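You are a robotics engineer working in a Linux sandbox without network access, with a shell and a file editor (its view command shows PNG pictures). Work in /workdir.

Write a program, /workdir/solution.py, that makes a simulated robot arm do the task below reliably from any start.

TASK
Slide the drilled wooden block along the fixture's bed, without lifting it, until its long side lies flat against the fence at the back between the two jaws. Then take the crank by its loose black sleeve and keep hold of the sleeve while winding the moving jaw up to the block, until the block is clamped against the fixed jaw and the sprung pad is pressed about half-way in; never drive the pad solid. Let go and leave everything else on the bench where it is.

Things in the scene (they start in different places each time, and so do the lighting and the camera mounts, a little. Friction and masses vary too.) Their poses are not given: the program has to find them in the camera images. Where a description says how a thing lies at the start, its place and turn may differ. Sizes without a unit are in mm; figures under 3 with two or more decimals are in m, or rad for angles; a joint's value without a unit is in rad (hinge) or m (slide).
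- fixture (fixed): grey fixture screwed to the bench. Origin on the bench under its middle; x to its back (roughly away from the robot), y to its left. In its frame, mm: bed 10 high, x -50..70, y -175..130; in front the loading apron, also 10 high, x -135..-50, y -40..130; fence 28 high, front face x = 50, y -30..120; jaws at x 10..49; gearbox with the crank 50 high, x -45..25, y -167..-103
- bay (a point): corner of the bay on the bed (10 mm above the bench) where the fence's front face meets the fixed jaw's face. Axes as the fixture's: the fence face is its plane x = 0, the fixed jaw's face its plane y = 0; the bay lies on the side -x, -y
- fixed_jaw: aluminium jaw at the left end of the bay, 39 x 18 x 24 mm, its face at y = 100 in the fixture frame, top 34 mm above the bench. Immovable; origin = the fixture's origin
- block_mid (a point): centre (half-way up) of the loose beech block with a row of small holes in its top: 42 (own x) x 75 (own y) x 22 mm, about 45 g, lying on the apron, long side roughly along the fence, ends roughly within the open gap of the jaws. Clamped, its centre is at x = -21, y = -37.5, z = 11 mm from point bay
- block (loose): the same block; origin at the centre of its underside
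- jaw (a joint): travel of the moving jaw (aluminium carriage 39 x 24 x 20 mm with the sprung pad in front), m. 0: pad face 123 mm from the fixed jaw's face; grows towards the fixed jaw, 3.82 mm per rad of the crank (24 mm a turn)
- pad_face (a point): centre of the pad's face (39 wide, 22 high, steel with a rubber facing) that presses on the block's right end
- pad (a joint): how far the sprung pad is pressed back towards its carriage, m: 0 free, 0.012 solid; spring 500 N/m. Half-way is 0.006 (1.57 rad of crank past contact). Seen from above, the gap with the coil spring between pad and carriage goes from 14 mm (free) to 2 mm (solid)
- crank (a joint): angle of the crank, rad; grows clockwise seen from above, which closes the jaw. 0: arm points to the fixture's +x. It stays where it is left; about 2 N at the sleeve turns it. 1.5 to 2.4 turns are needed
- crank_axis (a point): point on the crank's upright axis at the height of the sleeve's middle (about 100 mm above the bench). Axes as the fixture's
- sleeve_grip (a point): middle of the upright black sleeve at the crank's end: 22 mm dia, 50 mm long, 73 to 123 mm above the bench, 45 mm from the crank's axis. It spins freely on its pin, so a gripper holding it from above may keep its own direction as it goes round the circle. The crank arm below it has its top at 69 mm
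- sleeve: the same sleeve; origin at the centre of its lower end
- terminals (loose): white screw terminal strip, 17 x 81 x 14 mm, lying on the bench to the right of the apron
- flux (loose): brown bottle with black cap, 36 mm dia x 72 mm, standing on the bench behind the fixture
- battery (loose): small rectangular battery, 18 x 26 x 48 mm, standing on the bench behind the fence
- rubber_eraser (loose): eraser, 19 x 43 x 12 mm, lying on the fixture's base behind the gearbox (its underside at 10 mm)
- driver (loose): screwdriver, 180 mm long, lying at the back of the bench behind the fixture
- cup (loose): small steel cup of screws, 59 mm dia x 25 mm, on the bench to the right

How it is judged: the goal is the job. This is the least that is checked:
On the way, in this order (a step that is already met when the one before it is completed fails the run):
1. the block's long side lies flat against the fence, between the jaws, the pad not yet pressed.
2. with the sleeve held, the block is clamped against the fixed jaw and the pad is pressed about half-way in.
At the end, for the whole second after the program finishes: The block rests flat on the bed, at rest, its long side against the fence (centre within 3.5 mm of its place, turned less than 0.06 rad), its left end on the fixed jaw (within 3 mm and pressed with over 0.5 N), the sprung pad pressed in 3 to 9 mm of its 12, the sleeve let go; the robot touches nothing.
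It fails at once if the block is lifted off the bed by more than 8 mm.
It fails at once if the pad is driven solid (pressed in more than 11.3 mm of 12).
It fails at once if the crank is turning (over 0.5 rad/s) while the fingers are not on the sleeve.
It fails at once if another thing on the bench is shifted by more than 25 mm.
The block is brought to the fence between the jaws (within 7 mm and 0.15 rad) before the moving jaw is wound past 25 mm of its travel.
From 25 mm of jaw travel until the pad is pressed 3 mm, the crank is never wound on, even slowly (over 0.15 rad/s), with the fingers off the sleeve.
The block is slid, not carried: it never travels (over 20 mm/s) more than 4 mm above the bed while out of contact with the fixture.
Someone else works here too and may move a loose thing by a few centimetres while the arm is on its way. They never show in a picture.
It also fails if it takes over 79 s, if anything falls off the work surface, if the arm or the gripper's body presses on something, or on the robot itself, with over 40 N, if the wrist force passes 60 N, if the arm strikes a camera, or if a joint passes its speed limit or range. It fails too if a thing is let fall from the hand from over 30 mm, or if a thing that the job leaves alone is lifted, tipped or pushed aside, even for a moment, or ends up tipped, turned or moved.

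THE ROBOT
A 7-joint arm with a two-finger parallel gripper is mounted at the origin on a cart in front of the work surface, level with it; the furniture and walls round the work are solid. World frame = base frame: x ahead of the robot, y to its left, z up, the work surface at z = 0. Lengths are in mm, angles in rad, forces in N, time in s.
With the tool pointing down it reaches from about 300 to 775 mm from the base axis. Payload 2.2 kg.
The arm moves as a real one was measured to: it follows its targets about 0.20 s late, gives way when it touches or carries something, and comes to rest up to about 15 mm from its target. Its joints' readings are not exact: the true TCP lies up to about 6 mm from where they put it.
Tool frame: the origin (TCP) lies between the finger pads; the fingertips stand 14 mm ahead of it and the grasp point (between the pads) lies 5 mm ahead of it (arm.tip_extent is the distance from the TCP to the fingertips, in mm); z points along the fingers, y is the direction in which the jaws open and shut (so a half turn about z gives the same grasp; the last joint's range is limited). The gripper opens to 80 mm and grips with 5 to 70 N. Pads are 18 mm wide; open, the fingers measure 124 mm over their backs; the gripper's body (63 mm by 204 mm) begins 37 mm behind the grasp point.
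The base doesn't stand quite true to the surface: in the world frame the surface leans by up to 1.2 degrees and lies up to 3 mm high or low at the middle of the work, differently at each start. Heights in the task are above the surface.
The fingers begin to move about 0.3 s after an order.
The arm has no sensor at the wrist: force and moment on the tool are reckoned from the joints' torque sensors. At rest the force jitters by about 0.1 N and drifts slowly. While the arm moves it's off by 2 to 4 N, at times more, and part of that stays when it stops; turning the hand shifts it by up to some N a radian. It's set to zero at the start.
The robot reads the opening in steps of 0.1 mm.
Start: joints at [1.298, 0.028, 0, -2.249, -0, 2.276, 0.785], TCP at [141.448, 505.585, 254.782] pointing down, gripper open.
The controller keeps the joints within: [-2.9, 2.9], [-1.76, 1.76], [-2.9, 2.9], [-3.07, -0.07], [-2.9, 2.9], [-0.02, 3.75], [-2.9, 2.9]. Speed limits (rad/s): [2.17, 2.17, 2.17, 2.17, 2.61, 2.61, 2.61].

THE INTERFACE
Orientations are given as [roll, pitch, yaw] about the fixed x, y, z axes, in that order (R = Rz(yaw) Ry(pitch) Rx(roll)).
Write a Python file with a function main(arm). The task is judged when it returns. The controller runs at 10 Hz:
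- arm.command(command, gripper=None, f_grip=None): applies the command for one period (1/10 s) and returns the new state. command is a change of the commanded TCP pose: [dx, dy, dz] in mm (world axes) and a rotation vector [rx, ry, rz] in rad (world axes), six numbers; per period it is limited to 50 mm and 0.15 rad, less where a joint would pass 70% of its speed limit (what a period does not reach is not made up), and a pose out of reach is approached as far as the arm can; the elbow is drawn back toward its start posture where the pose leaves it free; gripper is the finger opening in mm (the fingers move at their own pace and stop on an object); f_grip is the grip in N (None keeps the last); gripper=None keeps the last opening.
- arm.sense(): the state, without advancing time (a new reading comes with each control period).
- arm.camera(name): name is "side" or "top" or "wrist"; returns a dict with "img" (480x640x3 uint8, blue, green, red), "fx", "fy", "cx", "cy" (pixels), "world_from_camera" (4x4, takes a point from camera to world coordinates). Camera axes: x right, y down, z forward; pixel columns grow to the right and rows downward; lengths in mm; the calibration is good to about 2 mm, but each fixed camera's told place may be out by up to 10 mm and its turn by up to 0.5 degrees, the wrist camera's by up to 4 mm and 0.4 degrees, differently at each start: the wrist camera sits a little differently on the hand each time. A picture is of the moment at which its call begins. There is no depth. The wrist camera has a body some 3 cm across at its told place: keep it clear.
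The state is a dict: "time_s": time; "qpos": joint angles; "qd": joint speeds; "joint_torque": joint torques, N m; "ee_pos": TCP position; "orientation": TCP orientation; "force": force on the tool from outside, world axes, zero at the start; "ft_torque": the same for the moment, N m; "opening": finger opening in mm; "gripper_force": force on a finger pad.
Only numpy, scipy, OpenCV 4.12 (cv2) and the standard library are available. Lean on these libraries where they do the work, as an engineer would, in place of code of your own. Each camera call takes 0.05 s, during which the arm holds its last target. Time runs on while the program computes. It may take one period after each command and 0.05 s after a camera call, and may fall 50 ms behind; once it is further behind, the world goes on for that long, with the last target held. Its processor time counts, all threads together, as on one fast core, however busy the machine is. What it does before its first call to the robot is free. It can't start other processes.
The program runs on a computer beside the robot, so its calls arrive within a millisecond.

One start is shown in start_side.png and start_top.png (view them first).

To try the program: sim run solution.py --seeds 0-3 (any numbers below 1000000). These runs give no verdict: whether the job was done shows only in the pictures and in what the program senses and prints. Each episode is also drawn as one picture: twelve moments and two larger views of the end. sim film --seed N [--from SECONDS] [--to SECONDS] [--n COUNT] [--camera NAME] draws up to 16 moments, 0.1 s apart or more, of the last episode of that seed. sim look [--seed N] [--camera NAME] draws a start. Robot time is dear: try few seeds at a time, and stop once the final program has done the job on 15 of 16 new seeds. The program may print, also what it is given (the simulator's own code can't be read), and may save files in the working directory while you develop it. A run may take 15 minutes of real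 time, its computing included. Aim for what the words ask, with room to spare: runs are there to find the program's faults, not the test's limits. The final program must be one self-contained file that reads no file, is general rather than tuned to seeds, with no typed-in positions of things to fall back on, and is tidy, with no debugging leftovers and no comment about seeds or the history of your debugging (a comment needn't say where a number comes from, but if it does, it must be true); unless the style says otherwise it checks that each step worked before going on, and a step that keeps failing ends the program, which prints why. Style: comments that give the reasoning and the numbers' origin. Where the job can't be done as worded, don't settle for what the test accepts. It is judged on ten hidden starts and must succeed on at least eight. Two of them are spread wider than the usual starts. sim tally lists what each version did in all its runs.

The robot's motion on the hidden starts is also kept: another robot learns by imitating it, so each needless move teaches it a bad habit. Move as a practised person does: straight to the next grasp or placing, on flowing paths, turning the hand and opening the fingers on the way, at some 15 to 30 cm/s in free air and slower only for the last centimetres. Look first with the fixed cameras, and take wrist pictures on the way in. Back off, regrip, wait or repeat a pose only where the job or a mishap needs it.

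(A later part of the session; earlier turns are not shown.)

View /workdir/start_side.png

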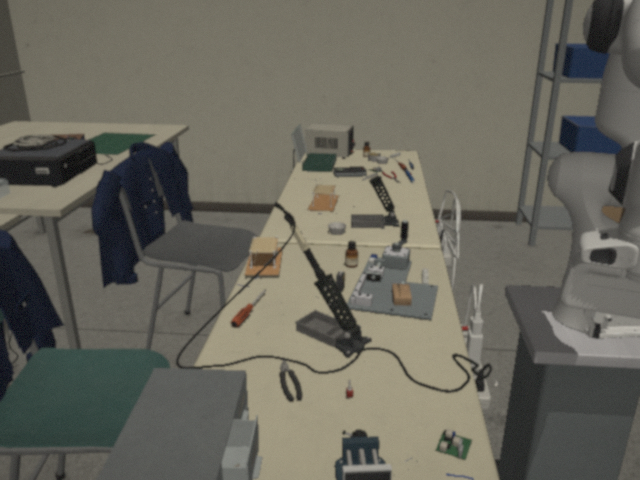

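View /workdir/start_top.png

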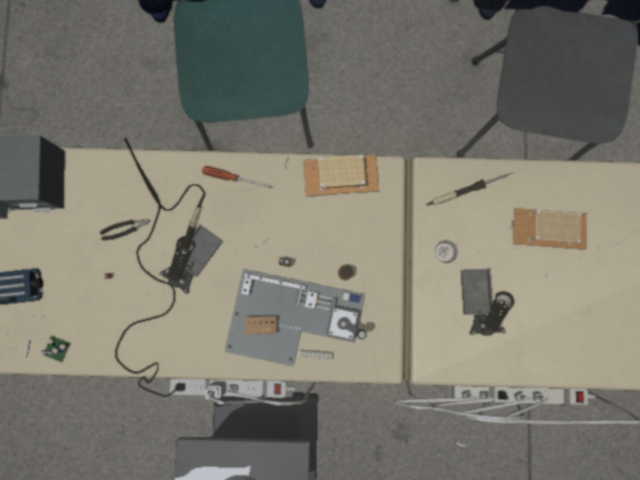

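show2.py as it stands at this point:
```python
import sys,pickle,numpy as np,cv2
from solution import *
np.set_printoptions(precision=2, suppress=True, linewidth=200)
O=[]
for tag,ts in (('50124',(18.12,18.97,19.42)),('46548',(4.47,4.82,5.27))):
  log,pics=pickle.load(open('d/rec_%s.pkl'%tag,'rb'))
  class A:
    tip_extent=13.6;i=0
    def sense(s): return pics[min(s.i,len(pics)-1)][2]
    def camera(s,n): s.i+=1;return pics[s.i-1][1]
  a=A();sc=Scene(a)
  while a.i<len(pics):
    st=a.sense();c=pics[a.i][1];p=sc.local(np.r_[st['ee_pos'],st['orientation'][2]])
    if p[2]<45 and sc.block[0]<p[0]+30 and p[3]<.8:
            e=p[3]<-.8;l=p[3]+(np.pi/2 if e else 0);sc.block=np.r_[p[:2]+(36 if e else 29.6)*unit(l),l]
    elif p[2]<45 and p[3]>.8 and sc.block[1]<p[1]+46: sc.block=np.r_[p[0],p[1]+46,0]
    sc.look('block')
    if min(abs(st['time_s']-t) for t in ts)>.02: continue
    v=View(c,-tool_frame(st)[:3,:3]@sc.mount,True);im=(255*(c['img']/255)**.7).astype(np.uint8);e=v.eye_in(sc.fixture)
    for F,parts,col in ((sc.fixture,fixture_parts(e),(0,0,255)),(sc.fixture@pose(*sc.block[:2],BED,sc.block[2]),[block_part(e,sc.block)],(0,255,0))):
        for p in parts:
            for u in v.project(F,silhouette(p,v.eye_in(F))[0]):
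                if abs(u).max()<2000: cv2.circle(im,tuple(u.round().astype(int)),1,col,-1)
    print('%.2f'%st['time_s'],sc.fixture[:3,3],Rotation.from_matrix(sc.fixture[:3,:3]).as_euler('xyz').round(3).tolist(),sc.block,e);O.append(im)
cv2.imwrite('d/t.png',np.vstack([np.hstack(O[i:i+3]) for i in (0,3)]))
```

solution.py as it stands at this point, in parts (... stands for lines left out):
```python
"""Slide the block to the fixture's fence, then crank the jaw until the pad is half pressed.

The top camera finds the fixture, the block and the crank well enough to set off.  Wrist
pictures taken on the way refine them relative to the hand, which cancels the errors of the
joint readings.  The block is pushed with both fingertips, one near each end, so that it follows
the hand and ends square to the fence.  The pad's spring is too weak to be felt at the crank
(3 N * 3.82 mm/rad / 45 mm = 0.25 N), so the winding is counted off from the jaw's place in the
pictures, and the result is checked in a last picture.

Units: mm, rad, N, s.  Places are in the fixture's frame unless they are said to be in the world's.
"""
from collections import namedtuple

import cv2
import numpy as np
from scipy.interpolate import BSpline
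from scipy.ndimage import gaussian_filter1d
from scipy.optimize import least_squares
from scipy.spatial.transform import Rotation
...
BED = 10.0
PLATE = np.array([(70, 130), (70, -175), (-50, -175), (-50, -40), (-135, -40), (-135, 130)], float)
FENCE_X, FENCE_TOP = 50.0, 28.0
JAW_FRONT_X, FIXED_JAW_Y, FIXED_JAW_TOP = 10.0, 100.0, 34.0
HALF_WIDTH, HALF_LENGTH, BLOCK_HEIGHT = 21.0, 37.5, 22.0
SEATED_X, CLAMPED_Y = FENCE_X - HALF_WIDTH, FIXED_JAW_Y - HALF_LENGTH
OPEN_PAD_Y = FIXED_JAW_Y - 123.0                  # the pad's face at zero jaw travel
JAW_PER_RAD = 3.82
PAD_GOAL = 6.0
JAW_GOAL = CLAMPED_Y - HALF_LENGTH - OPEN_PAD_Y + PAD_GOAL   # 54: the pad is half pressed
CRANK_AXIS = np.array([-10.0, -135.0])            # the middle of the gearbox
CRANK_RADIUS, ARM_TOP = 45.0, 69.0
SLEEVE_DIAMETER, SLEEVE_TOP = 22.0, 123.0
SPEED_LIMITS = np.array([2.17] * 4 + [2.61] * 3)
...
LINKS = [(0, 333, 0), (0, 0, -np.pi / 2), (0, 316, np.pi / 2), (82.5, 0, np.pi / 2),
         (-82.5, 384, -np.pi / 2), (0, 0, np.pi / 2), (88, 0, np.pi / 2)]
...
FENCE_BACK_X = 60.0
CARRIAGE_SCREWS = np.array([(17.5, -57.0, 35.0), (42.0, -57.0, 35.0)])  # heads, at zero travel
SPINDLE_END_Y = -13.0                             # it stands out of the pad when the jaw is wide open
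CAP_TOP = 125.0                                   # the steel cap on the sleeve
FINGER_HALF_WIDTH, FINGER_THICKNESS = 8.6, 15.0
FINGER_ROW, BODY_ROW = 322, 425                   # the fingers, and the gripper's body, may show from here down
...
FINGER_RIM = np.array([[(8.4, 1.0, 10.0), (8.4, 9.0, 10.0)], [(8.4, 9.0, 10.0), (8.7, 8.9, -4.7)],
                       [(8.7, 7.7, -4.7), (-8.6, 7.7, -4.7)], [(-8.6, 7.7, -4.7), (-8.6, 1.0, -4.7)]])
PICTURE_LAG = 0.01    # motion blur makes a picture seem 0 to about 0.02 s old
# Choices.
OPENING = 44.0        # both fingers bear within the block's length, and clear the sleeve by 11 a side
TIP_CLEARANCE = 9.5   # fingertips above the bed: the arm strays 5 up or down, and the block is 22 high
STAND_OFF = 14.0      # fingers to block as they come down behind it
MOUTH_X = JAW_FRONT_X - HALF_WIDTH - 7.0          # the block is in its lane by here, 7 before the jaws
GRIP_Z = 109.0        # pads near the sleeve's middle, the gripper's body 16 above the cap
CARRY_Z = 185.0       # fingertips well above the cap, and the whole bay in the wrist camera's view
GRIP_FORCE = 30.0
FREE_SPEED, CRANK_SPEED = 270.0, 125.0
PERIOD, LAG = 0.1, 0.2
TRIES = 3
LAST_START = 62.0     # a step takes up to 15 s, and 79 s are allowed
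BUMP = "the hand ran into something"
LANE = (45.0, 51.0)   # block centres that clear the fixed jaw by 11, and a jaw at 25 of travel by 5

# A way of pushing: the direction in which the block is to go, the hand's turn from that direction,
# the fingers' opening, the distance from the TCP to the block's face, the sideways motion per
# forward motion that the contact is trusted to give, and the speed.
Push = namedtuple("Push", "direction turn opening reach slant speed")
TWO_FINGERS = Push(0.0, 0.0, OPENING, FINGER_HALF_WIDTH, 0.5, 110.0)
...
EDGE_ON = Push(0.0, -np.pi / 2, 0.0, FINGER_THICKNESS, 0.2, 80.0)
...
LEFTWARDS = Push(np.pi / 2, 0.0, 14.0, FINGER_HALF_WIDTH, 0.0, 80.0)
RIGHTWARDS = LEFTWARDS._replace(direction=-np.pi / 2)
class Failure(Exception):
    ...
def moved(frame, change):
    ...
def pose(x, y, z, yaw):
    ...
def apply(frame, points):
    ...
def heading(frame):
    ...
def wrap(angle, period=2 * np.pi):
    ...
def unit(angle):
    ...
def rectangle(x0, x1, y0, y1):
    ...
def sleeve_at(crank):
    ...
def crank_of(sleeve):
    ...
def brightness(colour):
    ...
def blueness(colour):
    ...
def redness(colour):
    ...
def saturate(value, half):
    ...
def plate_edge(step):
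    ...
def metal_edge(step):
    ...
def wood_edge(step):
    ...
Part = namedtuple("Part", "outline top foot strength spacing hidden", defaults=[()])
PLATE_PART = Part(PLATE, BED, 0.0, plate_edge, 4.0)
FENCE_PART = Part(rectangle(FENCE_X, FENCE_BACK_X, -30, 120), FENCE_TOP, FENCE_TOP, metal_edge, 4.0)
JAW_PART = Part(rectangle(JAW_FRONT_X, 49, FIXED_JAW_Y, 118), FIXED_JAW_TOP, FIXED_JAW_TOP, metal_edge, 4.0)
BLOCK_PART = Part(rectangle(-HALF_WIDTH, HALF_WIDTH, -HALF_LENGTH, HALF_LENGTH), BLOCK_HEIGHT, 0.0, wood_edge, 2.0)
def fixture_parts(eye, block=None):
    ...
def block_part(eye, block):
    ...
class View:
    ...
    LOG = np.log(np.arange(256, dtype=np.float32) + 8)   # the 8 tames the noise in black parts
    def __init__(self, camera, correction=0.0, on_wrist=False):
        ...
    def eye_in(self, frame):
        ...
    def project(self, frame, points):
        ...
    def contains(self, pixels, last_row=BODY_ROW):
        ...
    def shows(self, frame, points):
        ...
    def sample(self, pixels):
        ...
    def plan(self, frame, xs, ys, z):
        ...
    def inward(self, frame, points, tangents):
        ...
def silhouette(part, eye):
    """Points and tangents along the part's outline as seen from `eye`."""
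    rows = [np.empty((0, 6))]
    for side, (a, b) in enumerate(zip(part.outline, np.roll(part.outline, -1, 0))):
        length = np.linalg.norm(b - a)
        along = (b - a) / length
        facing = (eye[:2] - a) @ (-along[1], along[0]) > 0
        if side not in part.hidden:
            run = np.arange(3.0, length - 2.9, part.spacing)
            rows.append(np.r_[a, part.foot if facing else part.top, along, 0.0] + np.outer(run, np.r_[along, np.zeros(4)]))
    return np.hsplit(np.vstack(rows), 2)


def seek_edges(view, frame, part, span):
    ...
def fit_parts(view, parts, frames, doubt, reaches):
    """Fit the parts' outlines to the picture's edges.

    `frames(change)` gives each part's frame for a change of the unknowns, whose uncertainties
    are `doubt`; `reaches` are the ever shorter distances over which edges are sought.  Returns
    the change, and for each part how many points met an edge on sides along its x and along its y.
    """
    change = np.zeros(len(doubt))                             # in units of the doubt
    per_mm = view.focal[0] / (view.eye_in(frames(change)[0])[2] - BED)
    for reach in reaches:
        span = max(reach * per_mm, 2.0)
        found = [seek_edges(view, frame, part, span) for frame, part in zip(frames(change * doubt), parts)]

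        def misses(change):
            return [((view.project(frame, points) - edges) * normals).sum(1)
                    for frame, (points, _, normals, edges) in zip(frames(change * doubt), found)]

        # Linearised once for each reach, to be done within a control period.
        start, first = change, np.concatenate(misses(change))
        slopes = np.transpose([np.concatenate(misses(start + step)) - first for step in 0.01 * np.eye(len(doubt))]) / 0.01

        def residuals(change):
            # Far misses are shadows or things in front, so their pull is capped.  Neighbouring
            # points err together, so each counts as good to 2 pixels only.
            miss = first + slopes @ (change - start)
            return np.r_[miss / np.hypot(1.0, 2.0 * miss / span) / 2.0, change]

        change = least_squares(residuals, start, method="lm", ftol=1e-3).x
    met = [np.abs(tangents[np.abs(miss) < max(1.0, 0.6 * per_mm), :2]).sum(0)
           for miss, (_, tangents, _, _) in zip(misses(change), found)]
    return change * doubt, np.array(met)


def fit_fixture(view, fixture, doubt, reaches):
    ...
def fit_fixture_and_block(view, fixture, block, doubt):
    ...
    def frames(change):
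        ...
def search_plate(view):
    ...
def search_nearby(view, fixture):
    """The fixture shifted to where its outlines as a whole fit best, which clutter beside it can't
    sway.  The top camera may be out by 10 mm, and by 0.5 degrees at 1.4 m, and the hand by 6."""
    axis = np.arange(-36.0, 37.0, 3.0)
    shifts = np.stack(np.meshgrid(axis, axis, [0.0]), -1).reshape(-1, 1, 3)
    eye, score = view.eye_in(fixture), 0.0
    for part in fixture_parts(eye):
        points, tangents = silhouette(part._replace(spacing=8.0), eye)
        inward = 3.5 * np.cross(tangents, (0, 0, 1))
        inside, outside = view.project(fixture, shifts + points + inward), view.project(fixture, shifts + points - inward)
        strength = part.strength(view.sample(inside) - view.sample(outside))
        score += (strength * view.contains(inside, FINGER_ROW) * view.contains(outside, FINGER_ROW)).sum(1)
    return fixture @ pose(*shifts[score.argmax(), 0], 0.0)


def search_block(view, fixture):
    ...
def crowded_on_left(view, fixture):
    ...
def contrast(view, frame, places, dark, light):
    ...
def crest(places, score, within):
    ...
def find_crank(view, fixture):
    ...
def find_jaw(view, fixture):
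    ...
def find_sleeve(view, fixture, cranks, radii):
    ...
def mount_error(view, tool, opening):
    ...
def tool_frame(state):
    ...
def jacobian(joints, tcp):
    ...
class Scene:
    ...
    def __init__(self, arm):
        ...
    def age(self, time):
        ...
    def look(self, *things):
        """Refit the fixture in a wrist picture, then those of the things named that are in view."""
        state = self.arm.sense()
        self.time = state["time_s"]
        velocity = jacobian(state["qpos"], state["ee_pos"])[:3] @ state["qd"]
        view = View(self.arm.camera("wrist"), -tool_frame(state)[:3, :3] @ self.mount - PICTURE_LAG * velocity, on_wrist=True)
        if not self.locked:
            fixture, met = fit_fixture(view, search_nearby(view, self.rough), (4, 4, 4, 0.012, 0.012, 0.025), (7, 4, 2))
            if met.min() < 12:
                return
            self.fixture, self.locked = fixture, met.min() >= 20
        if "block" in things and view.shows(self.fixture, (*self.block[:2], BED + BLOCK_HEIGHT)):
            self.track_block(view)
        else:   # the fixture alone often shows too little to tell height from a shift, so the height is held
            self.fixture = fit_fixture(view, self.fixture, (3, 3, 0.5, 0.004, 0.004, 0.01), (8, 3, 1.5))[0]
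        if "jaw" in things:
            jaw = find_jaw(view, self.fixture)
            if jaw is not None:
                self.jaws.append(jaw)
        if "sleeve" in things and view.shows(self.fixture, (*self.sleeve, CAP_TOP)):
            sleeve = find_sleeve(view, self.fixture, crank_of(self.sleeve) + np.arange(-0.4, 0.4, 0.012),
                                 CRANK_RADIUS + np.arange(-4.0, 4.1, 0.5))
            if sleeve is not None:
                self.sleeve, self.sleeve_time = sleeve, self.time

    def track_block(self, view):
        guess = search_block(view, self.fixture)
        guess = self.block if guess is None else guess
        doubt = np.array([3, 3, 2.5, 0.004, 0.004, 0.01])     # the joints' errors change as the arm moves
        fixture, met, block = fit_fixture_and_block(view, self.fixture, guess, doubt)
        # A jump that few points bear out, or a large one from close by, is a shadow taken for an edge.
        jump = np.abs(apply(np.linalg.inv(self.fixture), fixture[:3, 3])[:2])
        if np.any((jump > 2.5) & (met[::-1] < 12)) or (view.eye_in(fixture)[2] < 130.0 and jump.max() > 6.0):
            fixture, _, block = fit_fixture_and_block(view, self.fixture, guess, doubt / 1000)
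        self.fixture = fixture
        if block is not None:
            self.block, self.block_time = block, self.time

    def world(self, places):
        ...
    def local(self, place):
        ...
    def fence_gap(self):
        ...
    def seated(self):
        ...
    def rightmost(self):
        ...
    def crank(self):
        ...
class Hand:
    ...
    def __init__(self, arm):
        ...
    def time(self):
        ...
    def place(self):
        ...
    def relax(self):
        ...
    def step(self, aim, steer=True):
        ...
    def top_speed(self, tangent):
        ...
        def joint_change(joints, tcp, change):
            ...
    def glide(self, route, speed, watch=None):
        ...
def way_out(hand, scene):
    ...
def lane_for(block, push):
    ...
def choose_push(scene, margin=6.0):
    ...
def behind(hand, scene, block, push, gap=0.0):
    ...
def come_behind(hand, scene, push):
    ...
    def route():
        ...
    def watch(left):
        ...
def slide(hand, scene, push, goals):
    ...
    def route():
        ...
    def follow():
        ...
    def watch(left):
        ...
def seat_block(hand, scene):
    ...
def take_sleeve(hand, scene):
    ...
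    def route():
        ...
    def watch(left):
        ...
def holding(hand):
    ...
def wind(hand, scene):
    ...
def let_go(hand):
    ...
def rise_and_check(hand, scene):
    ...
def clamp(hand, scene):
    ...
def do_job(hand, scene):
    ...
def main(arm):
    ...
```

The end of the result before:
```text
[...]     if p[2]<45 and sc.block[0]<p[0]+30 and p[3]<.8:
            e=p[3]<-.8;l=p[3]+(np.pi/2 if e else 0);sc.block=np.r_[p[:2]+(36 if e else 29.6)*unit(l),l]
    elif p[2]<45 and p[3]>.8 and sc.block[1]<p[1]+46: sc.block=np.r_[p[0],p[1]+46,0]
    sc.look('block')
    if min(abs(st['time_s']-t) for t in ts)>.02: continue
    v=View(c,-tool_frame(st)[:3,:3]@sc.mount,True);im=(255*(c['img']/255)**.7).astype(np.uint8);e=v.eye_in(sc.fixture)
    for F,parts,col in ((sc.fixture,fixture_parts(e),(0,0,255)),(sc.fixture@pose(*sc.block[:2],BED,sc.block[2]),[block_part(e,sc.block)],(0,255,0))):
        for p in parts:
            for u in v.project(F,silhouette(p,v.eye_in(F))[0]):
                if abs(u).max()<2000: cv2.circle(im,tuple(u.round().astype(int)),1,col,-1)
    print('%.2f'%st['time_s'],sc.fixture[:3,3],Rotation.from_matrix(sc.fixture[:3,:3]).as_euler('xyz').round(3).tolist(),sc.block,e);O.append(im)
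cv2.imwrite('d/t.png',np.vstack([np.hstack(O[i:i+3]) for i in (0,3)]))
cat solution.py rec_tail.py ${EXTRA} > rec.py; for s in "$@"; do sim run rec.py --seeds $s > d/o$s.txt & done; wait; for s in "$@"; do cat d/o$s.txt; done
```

```bash
cd /workdir && cp solution.py keep1.py && sed 's/^        if np.any((jump > 2.5)/        print("   jump",jump.round(1),met,round(self.time,2),view.eye_in(fixture)[2].round())\n&/' solution.py > soldbg.py && sed 's/from solution/from soldbg/' show2.py > show3.py && python3 show3.py; cat rec_tail.py
```

```text
   jump [0.8 1.9] [70. 66.] 4.12 235.0
   jump [0.5 0.9] [50. 65.] 4.37 188.0
   jump [0.  0.1] [ 3. 41.] 4.62 146.0
   jump [0.3 0.1] [ 0. 24.] 4.97 117.0
   jump [1.3 0. ] [ 0. 14.] 5.32 116.0
   jump [0.5 0. ] [0. 5.] 5.67 110.0
   jump [0.6 0.4] [7. 7.] 6.12 111.0
   jump [1.5 1. ] [46. 86.] 10.17 287.0
   jump [0.9 0.1] [28. 82.] 10.52 279.0
   jump [1.2 0.6] [14. 69.] 10.87 257.0
   jump [0.2 0.2] [12. 39.] 11.12 201.0
   jump [0.5 0.6] [12. 21.] 11.37 152.0
   jump [0.2 0.9] [12. 15.] 11.72 119.0
   jump [0.8 1.6] [12. 20.] 12.07 117.0
   jump [1.7 0. ] [ 0. 23.] 12.82 116.0
   jump [0.2 1.9] [ 81. 120.] 15.87 261.0
   jump [0.6 0.2] [67. 80.] 16.22 252.0
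   jump [0.7 0.6] [47. 73.] 16.57 224.0
   jump [0.  0.1] [20. 41.] 16.82 188.0
   jump [0.2 0.6] [20. 25.] 17.07 151.0
   jump [0.5 0. ] [20. 20.] 17.42 120.0
   jump [0.6 0.8] [20. 21.] 17.77 119.0
   jump [0.6 0.8] [19. 14.] 18.12 118.0
18.12 [574.27 -82.07   3.78] [-0.009, 0.004, -0.136] [-27.81  49.99   0.01] [-43.98 -17.42 117.57]
   jump [2.9 1.8] [7. 6.] 18.97 114.0
18.97 [574.27 -82.07   3.78] [-0.009, 0.004, -0.136] [30.31 47.56  0.  ] [ 11.79 -19.69 114.12]
   jump [3.  1.8] [6. 6.] 19.12 113.0
   jump [3.1 1.9] [6. 6.] 19.27 113.0
   jump [3.1 1.9] [7. 6.] 19.42 113.0
19.42 [574.27 -82.07   3.78] [-0.009, 0.004, -0.136] [31.72 47.32 -0.  ] [ 13.4  -19.87 113.37]
   jump [3.1 1.9] [7. 6.] 19.57 113.0
   jump [3.1 1.9] [7. 6.] 19.72 113.0
   jump [3.1 1.9] [7. 6.] 19.87 113.0
   jump [1.6 1.6] [ 31. 134.] 20.82 228.0
   jump [1.2 0.9] [ 32. 160.] 21.17 258.0
   jump [1.2 0.1] [ 32. 151.] 21.52 259.0
   jump [1.1 0.5] [ 43. 146.] 21.87 266.0
   jump [1.3 0. ] [ 58. 155.] 22.22 263.0
   jump [0.6 0. ] [ 73. 145.] 22.47 261.0
   jump [0.4 0.4] [ 41. 115.] 22.72 238.0
   jump [0.1 2.2] [ 68. 169.] 29.97 273.0
   jump [0.2 0.2] [ 71. 168.] 30.12 275.0
   jump [1.1 0.4] [33. 46.] 2.92 272.0
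   jump [1.4 4.3] [57. 51.] 3.27 238.0
   jump [0.5 1.3] [52. 48.] 3.52 189.0
   jump [0.3 0.3] [46.  2.] 3.77 147.0
   jump [0.  0.1] [22.  0.] 4.12 109.0
   jump [0.1 0.6] [22.  0.] 4.47 112.0
4.47 [ 513.25 -164.01    0.7 ] [0.001, -0.004, -0.041] [-52.46  55.45   0.07] [-15.82  75.37 112.4 ]
   jump [4.9 0.7] [21.  1.] 4.82 113.0
4.82 [ 513.25 -164.01    0.7 ] [0.001, -0.004, -0.041] [-16.64  54.34   0.01] [ 20.96  71.38 113.82]
   jump [0.4 1.8] [22. 89.] 5.27 110.0
5.27 [ 513.57 -165.79    1.9 ] [0.001, -0.001, -0.038] [23.08 52.41 -0.01] [ 59.42  68.66 110.21]
   jump [0.1 0.1] [16. 96.] 5.42 109.0
   jump [0.1 0.1] [16. 97.] 5.57 108.0
   jump [0.  0.1] [15. 97.] 5.72 108.0
   jump [1.5 0.1] [ 57. 159.] 6.67 223.0
   jump [1.7 2.9] [ 57. 160.] 7.02 272.0
   jump [2.5 2.1] [ 41. 149.] 7.37 264.0
   jump [1.3 1.3] [ 54. 167.] 16.27 264.0
   jump [0. 0.] [ 58. 167.] 16.42 267.0

import pickle as _pk
class _Rec:
    def __init__(s,arm): s.a=arm;s.tip_extent=arm.tip_extent;s.log=[];s.pics=[]
    def sense(s): return s.a.sense()
    def camera(s,n):
        st=s.a.sense();c=s.a.camera(n);s.pics.append((n,c,st));return c
    def command(s,c,**k):
        st=s.a.command(c,**k);s.log.append((np.array(c),k,st));return st
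_main=main
def main(arm):
    r=_Rec(arm)
    try: _main(r)
    finally:
        tag=int(abs(r.pics[0][1]['world_from_camera'][0,3])*100);print('REC',tag)
        _pk.dump((r.log,r.pics),open('d/rec_%d.pkl'%tag,'wb'))
np.set_printoptions(precision=2, suppress=True, linewidth=200)
_look=Scene.look
def look(self,*things):
    st=self.arm.sense();_look(self,*things);t=self.time
    print('look %.2f'%t,self.local(np.r_[st['ee_pos'],st['orientation'][2]]),'F',st['force'].round(0),'fx',self.fixture[:3,3].round(1),int(self.locked),'B',self.block if self.block_time==t else None,'J',np.round(self.jaws[-3:],1),'S',self.sleeve if self.sleeve_time==t else None)
Scene.look=look
_wind=wind
def wind(hand,scene):
    print('grip %.2f'%hand.time,scene.local(hand.place)-np.r_[scene.sleeve,GRIP_Z,0],hand.state['opening'],'jaw by crank',scene.crank()*3.82,'mount',scene.mount)
    r=_wind(hand,scene);print('wound %.2f'%hand.time,crank_of(scene.sleeve),r);return r
_init=Scene.__init__
def init(self,arm):
    _init(self,arm);print('top',self.fixture[:3,3],heading(self.fixture),self.block,self.sleeve,'crowded',self.crowded)
Scene.__init__=init
```

```bash
cd /workdir && python3 - <<'E'
s=open('solution.py').read()
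def r(a,b):
    global s
    assert s.count(a)==1,a
    s=s.replace(a,b)
r("(met[::-1] < 12))","(met[::-1] < 4))")
r("# A jump that few points bear out,","# A jump that hardly any points bear out,")
r("""            rows.append(np.r_[a, part.foot if facing else part.top, along, 0.0] + np.outer(run, np.r_[along, np.zeros(4)]))
""","""            corner = np.r_[a, part.foot if facing else part.top, along, 0.0]
            rows.append(corner + np.outer(run, np.r_[along, np.zeros(4)]))
""")
r("""        slopes = np.transpose([np.concatenate(misses(start + step)) - first for step in 0.01 * np.eye(len(doubt))]) / 0.01
""","""        nudged = [np.concatenate(misses(start + step)) for step in 0.01 * np.eye(len(doubt))]
        slopes = np.transpose(nudged - first) / 0.01
""")
r("""        inside, outside = view.project(fixture, shifts + points + inward), view.project(fixture, shifts + points - inward)
""","""        inside, outside = (view.project(fixture, shifts + points + way) for way in (inward, -inward))
""")
r("""        view = View(self.arm.camera("wrist"), -tool_frame(state)[:3, :3] @ self.mount - PICTURE_LAG * velocity, on_wrist=True)
""","""        correction = -tool_frame(state)[:3, :3] @ self.mount - PICTURE_LAG * velocity
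        view = View(self.arm.camera("wrist"), correction, on_wrist=True)
""")
r("""the hand and ends square to the fence.  The pad's spring is too weak to be felt at the crank
(3 N * 3.82 mm/rad / 45 mm = 0.25 N), so the winding is counted off from the jaw's place in the
pictures, and the result is checked in a last picture.
""","""the hand and ends square to the fence; where something stands close beside the fixture, the hand
goes edge-on instead.  The pad's spring is too weak to be felt at the crank (3 N * 3.82 mm/rad /
45 mm = 0.25 N), so the winding is counted off from the jaw's place in the pictures, and the
result is checked in a last picture.
""")
r("""GRIP_FORCE = 30.0
FREE_SPEED, CRANK_SPEED = 270.0, 125.0
PERIOD, LAG = 0.1, 0.2
TRIES = 3
""","""GRIP_FORCE = 30.0     # ample for the 2 N that turn the crank
FREE_SPEED = 270.0    # a person's pace in free air
CRANK_SPEED = 125.0   # at the sleeve: a turn in 2.3 s, slow enough for the lagging arm to keep to the circle
PERIOD, LAG = 0.1, 0.2
TRIES = 3             # failures of one step that end the program
""")
open('solution.py','w').write(s)
E
awk 'length>120{print FILENAME":"FNR": "length}' solution.py; python3 show2.py; sim run solution.py --seeds 55
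```

```text
18.12 [574.27 -82.07   3.78] [-0.009, 0.004, -0.136] [-27.81  49.99   0.01] [-43.98 -17.42 117.57]
18.97 [576.87 -84.2    4.  ] [-0.009, 0.005, -0.133] [27.51 49.15 -0.  ] [  8.84 -17.99 113.9 ]
19.42 [577.06 -84.32   3.87] [-0.009, 0.005, -0.133] [28.76 49.07 -0.01] [ 10.19 -18.12 113.28]
4.47 [ 513.25 -164.01    0.7 ] [0.001, -0.004, -0.041] [-52.46  55.45   0.07] [-15.82  75.37 112.4 ]
4.82 [ 513.25 -164.01    0.7 ] [0.001, -0.004, -0.041] [-16.64  54.34   0.01] [ 20.96  71.38 113.82]
5.27 [ 513.57 -165.79    1.9 ] [0.001, -0.001, -0.038] [23.08 52.41 -0.01] [ 59.42  68.66 110.21]
seed 55: ran (19.02 s, 0.12 s of it while the program computed)
  peaks (forces smoothed over 0.04 s; joint_speed as a share of its limit): {'wrist_N': 13.73, 'joint_speed': 0.47}
  printed:
    gap to the fence -0.2 mm, to the fixed jaw -0.2 mm, pad in 5.8 mm
    done: the block is clamped
seed 55 drawn, picture: /workdir/pics/film_32_55.png
1 run
```

```bash
cd /workdir && for s in 100 101 102 103; do sim run solution.py --seeds $s > d/v$s.txt & done; wait; cat d/v10[0-3].txt
```

```text
seed 100: ran (17.28 s, 0.13 s of it while the program computed)
  peaks (forces smoothed over 0.04 s; joint_speed as a share of its limit): {'wrist_N': 15.27, 'joint_speed': 0.43}
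  printed:
    gap to the fence -0.1 mm, to the fixed jaw 0.2 mm, pad in 5.6 mm
    done: the block is clamped
seed 100 drawn, picture: /workdir/pics/film_35_100.png
1 run
seed 101: ran (15.97 s, 0.12 s of it while the program computed)
  peaks (forces smoothed over 0.04 s; joint_speed as a share of its limit): {'wrist_N': 13.75, 'joint_speed': 0.43}
  printed:
    gap to the fence 0.0 mm, to the fixed jaw 0.2 mm, pad in 5.8 mm
    done: the block is clamped
seed 101 drawn, picture: /workdir/pics/film_33_101.png
1 run
seed 102: ran (15.89 s, 0.14 s of it while the program computed)
  peaks (forces smoothed over 0.04 s; joint_speed as a share of its limit): {'wrist_N': 14.65, 'joint_speed': 0.33}
  printed:
    gap to the fence -0.1 mm, to the fixed jaw 0.2 mm, pad in 5.4 mm
    done: the block is clamped
seed 102 drawn, picture: /workdir/pics/film_36_102.png
1 run
seed 103: ran (17.44 s, 0.14 s of it while the program computed)
  peaks (forces smoothed over 0.04 s; joint_speed as a share of its limit): {'wrist_N': 13.4, 'joint_speed': 0.37}
  printed:
    gap to the fence -0.1 mm, to the fixed jaw 0.2 mm, pad in 5.7 mm
    done: the block is clamped
seed 103 drawn, picture: /workdir/pics/film_34_103.png
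1 run
```

View /workdir/pics/film_35_100.png

```bash
cd /workdir && for s in 104 105 106 107; do sim run solution.py --seeds $s > d/v$s.txt & done; wait; cat d/v10[4-7].txt
```

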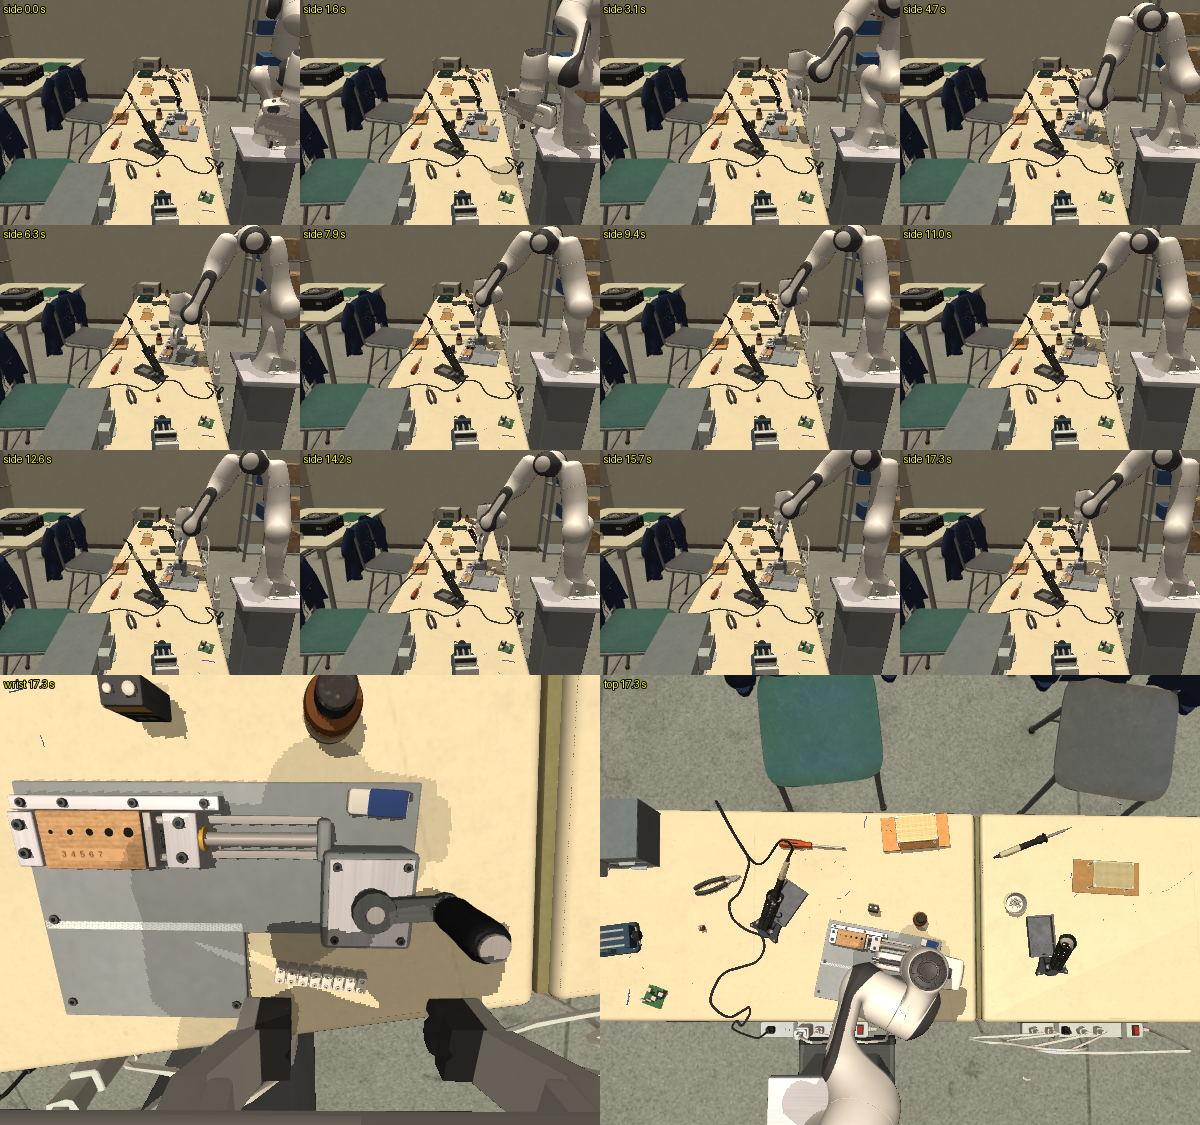

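```text
seed 104: ran (17.2 s, 0.1 s of it while the program computed)
  peaks (forces smoothed over 0.04 s; joint_speed as a share of its limit): {'wrist_N': 13.52, 'joint_speed': 0.39}
  printed:
    gap to the fence -0.1 mm, to the fixed jaw 0.2 mm, pad in 5.7 mm
    done: the block is clamped
seed 104 drawn, picture: /workdir/pics/film_40_104.png
1 run
seed 105: ran (18.58 s, 0.08 s of it while the program computed)
  peaks (forces smoothed over 0.04 s; joint_speed as a share of its limit): {'wrist_N': 11.41, 'joint_speed': 0.48}
  printed:
    gap to the fence -0.1 mm, to the fixed jaw 0.2 mm, pad in 5.3 mm
    done: the block is clamped
seed 105 drawn, picture: /workdir/pics/film_39_105.png
1 run
seed 106: ran (17.92 s, 0.17 s of it while the program computed)
  peaks (forces smoothed over 0.04 s; joint_speed as a share of its limit): {'wrist_N': 12.94, 'joint_speed': 0.35}
  printed:
    gap to the fence -0.2 mm, to the fixed jaw 0.2 mm, pad in 6.0 mm
    done: the block is clamped
seed 106 drawn, picture: /workdir/pics/film_37_106.png
1 run
seed 107: ran (17.72 s, 0.17 s of it while the program computed)
  peaks (forces smoothed over 0.04 s; joint_speed as a share of its limit): {'wrist_N': 13.05, 'joint_speed': 0.36}
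  printed:
    gap to the fence -0.0 mm, to the fixed jaw 0.0 mm, pad in 5.6 mm
    done: the block is clamped
seed 107 drawn, picture: /workdir/pics/film_38_107.png
1 run
```

```bash
cd /workdir && for s in 108 109 110 111; do sim run solution.py --seeds $s > d/v$s.txt & done; wait; cat d/v10[89].txt d/v11[01].txt
```

```text
seed 108: ran (17.63 s, 0.08 s of it while the program computed)
  peaks (forces smoothed over 0.04 s; joint_speed as a share of its limit): {'wrist_N': 14.06, 'joint_speed': 0.47}
  printed:
    gap to the fence -0.2 mm, to the fixed jaw 0.1 mm, pad in 5.4 mm
    done: the block is clamped
seed 108 drawn, picture: /workdir/pics/film_43_108.png
1 run
seed 109: ran (16.92 s, 0.12 s of it while the program computed)
  peaks (forces smoothed over 0.04 s; joint_speed as a share of its limit): {'wrist_N': 13.78, 'joint_speed': 0.34}
  printed:
    gap to the fence -0.1 mm, to the fixed jaw 0.1 mm, pad in 5.7 mm
    done: the block is clamped
seed 109 drawn, picture: /workdir/pics/film_44_109.png
1 run
seed 110: ran (17.82 s, 0.17 s of it while the program computed)
  peaks (forces smoothed over 0.04 s; joint_speed as a share of its limit): {'wrist_N': 12.08, 'joint_speed': 0.45}
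  printed:
    gap to the fence 0.2 mm, to the fixed jaw -0.1 mm, pad in 5.3 mm
    done: the block is clamped
seed 110 drawn, picture: /workdir/pics/film_41_110.png
1 run
seed 111: ran (16.82 s, 0.12 s of it while the program computed)
  peaks (forces smoothed over 0.04 s; joint_speed as a share of its limit): {'wrist_N': 10.39, 'joint_speed': 0.38}
  printed:
    gap to the fence 0.0 mm, to the fixed jaw 0.3 mm, pad in 6.5 mm
    done: the block is clamped
seed 111 drawn, picture: /workdir/pics/film_42_111.png
1 run
```

```bash
cd /workdir && for s in 112 113 114 115; do sim run solution.py --seeds $s > d/v$s.txt & done; wait; cat d/v11[2-5].txt
```

```text
seed 112: ran (17.17 s, 0.07 s of it while the program computed)
  peaks (forces smoothed over 0.04 s; joint_speed as a share of its limit): {'wrist_N': 13.93, 'joint_speed': 0.34}
  printed:
    gap to the fence -0.0 mm, to the fixed jaw 0.2 mm, pad in 5.2 mm
    done: the block is clamped
seed 112 drawn, picture: /workdir/pics/film_45_112.png
1 run
seed 113: ran (16.61 s, 0.16 s of it while the program computed)
  peaks (forces smoothed over 0.04 s; joint_speed as a share of its limit): {'wrist_N': 11.76, 'joint_speed': 0.45}
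  printed:
    gap to the fence 0.0 mm, to the fixed jaw 0.0 mm, pad in 5.5 mm
    done: the block is clamped
seed 113 drawn, picture: /workdir/pics/film_46_113.png
1 run
seed 114: ran (16.57 s, 0.17 s of it while the program computed)
  peaks (forces smoothed over 0.04 s; joint_speed as a share of its limit): {'wrist_N': 10.79, 'joint_speed': 0.36}
  printed:
    gap to the fence 0.0 mm, to the fixed jaw -0.0 mm, pad in 5.5 mm
    done: the block is clamped
seed 114 drawn, picture: /workdir/pics/film_48_114.png
1 run
seed 115: ran (17.67 s, 0.12 s of it while the program computed)
  peaks (forces smoothed over 0.04 s; joint_speed as a share of its limit): {'wrist_N': 12.86, 'joint_speed': 0.44}
  printed:
    gap to the fence -0.2 mm, to the fixed jaw -0.1 mm, pad in 5.7 mm
    done: the block is clamped
seed 115 drawn, picture: /workdir/pics/film_47_115.png
1 run
```

```bash
cd /workdir && python3 - <<'E'
import cv2,glob,numpy as np
W=[];T=[]
for s in range(100,116):
    im=cv2.imread(glob.glob(f'pics/film_*_{s}.png')[0])
    w=im[675:1035,:600].copy();cv2.putText(w,str(s),(500,30),0,1,(0,0,255),2);W.append(w)
for k in (0,1):
    cv2.imwrite(f'd/end{k}.png',np.vstack([np.hstack(W[8*k+i:8*k+i+2]) for i in range(0,8,2)]))
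E
sim tally | tail -20
```

View /workdir/d/end0.png

View /workdir/d/end1.png

```text
versions 1-2: 10 runs
version 3, rec.py: 1 runs, on seeds 0; peak wrist force 15 N, highest fall 6 mm, largest shift of a thing to be left alone 0 mm
version 4, rec.py: 4 runs, on seeds 0,15,24,28; peak wrist force 29 N, highest fall 0 mm, largest shift of a thing to be left alone 0 mm
version 5, rec.py: 4 runs, on seeds 15,19,24,28; peak wrist force 17 N, highest fall 0 mm, largest shift of a thing to be left alone 0 mm
version 6, rec.py: 4 runs, on seeds 13,19,28,55; peak wrist force 19 N, highest fall 0 mm, largest shift of a thing to be left alone 0 mm
version 7, rec3.py: 1 runs, on seeds 3; peak wrist force 11 N, highest fall 0 mm, largest shift of a thing to be left alone 0 mm
version 8, rec2.py: 1 runs, on seeds 2; peak wrist force 2 N, highest fall 0 mm, largest shift of a thing to be left alone 0 mm
version 9, rec1.py: 1 runs, on seeds 1; peak wrist force 12 N, highest fall 0 mm, largest shift of a thing to be left alone 0 mm
version 10, rec0.py: 1 runs, on seeds 0; peak wrist force 13 N, highest fall 0 mm, largest shift of a thing to be left alone 0 mm
version 11, rec.py: 2 runs, on seeds 32,55; peak wrist force 14 N, highest fall 0 mm, largest shift of a thing to be left alone 0 mm
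version 12, rec4.py: 1 runs, on seeds 4; peak wrist force 14 N, highest fall 0 mm, largest shift of a thing to be left alone 0 mm
version 13, rec2.py: 1 runs, on seeds 2; peak wrist force 12 N, highest fall 0 mm, largest shift of a thing to be left alone 0 mm
version 14, solution.py as it stands: 17 runs, on seeds 55,100-115; peak wrist force 15 N, highest fall 0 mm, largest shift of a thing to be left alone 0 mm
```

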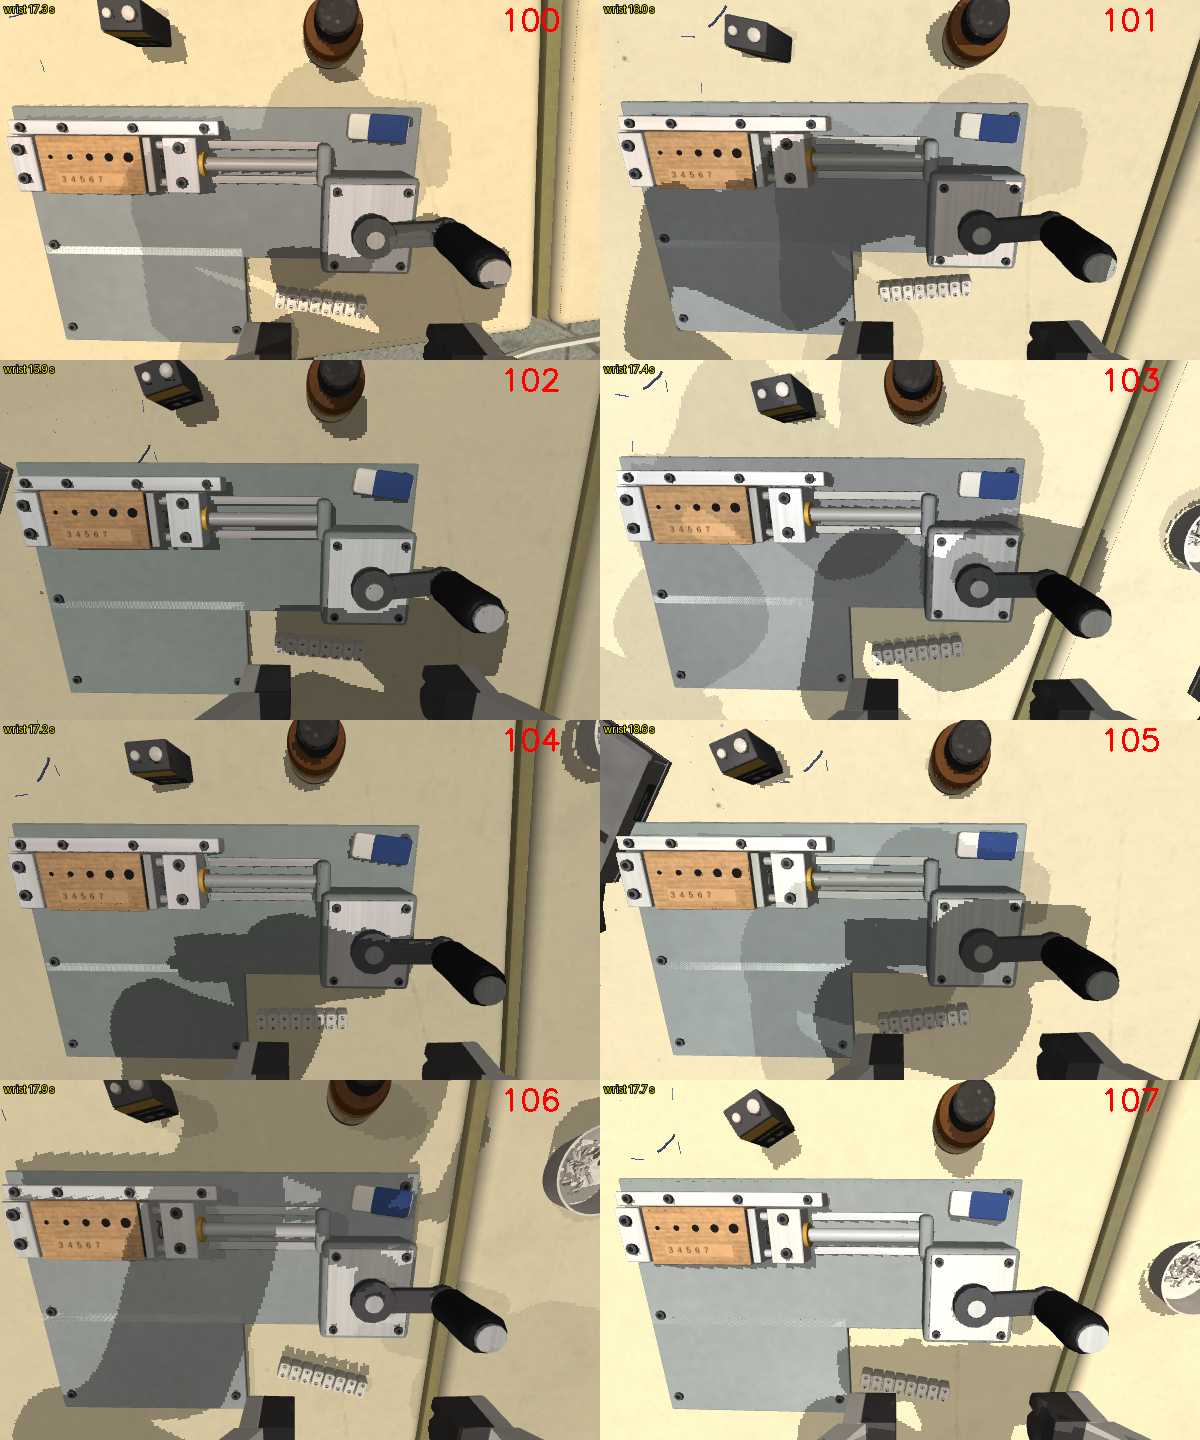

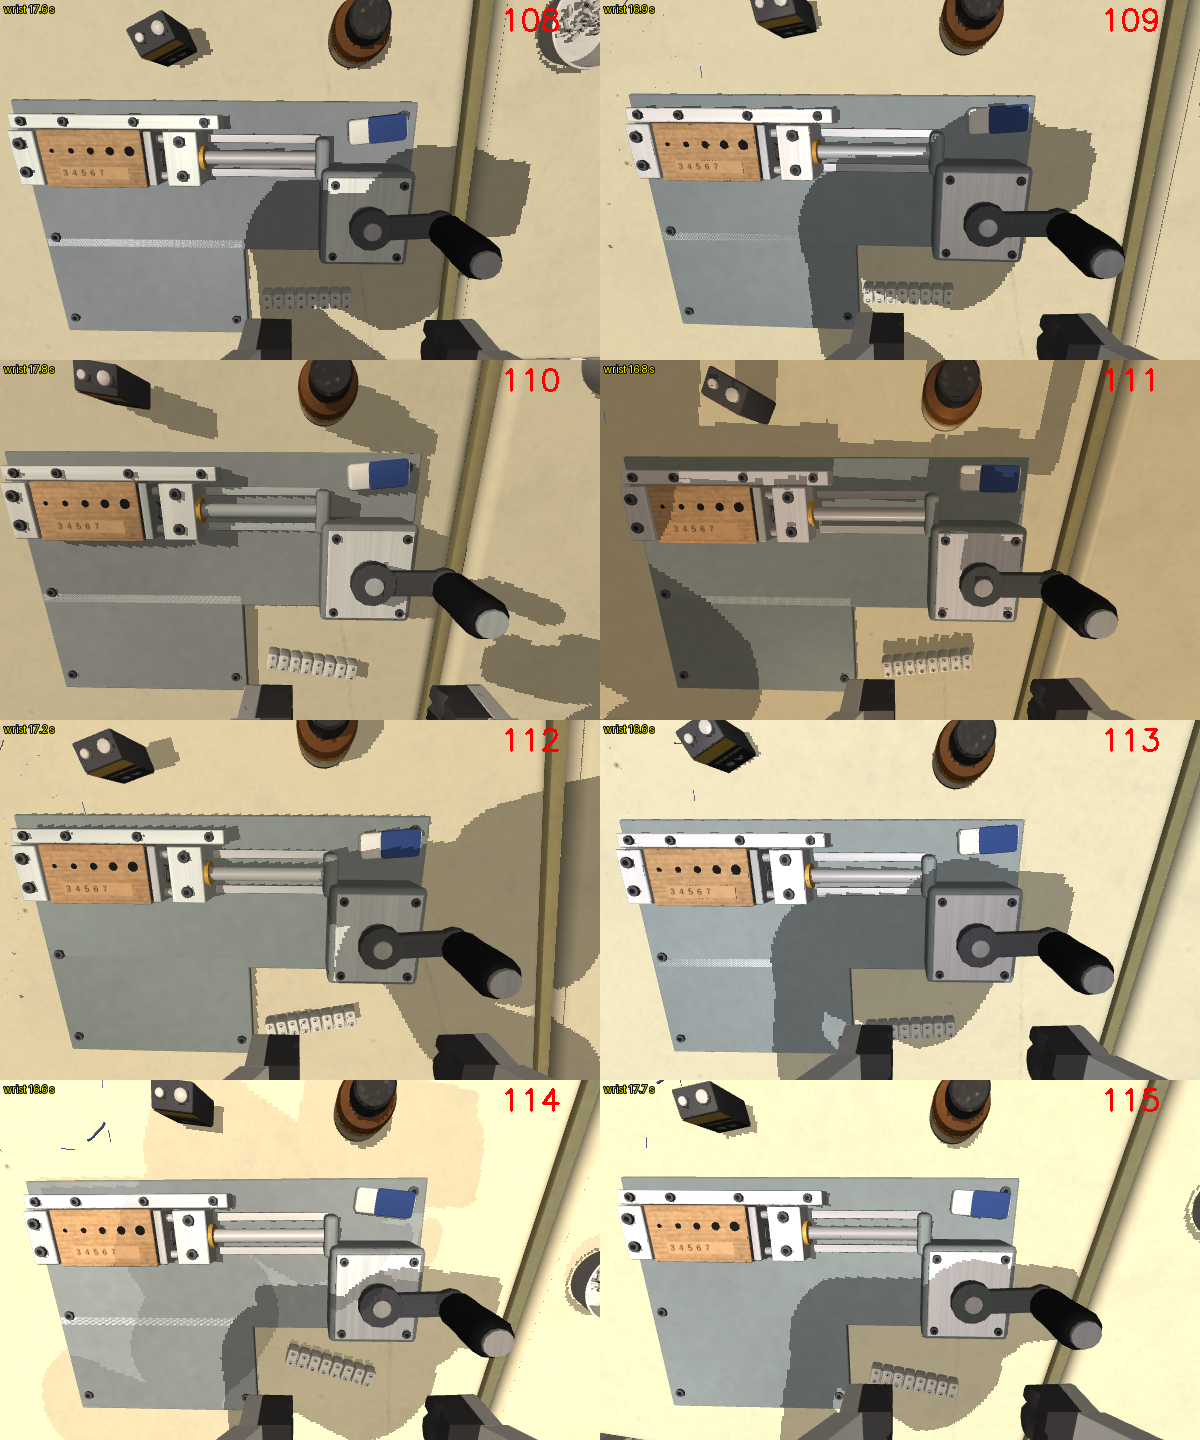

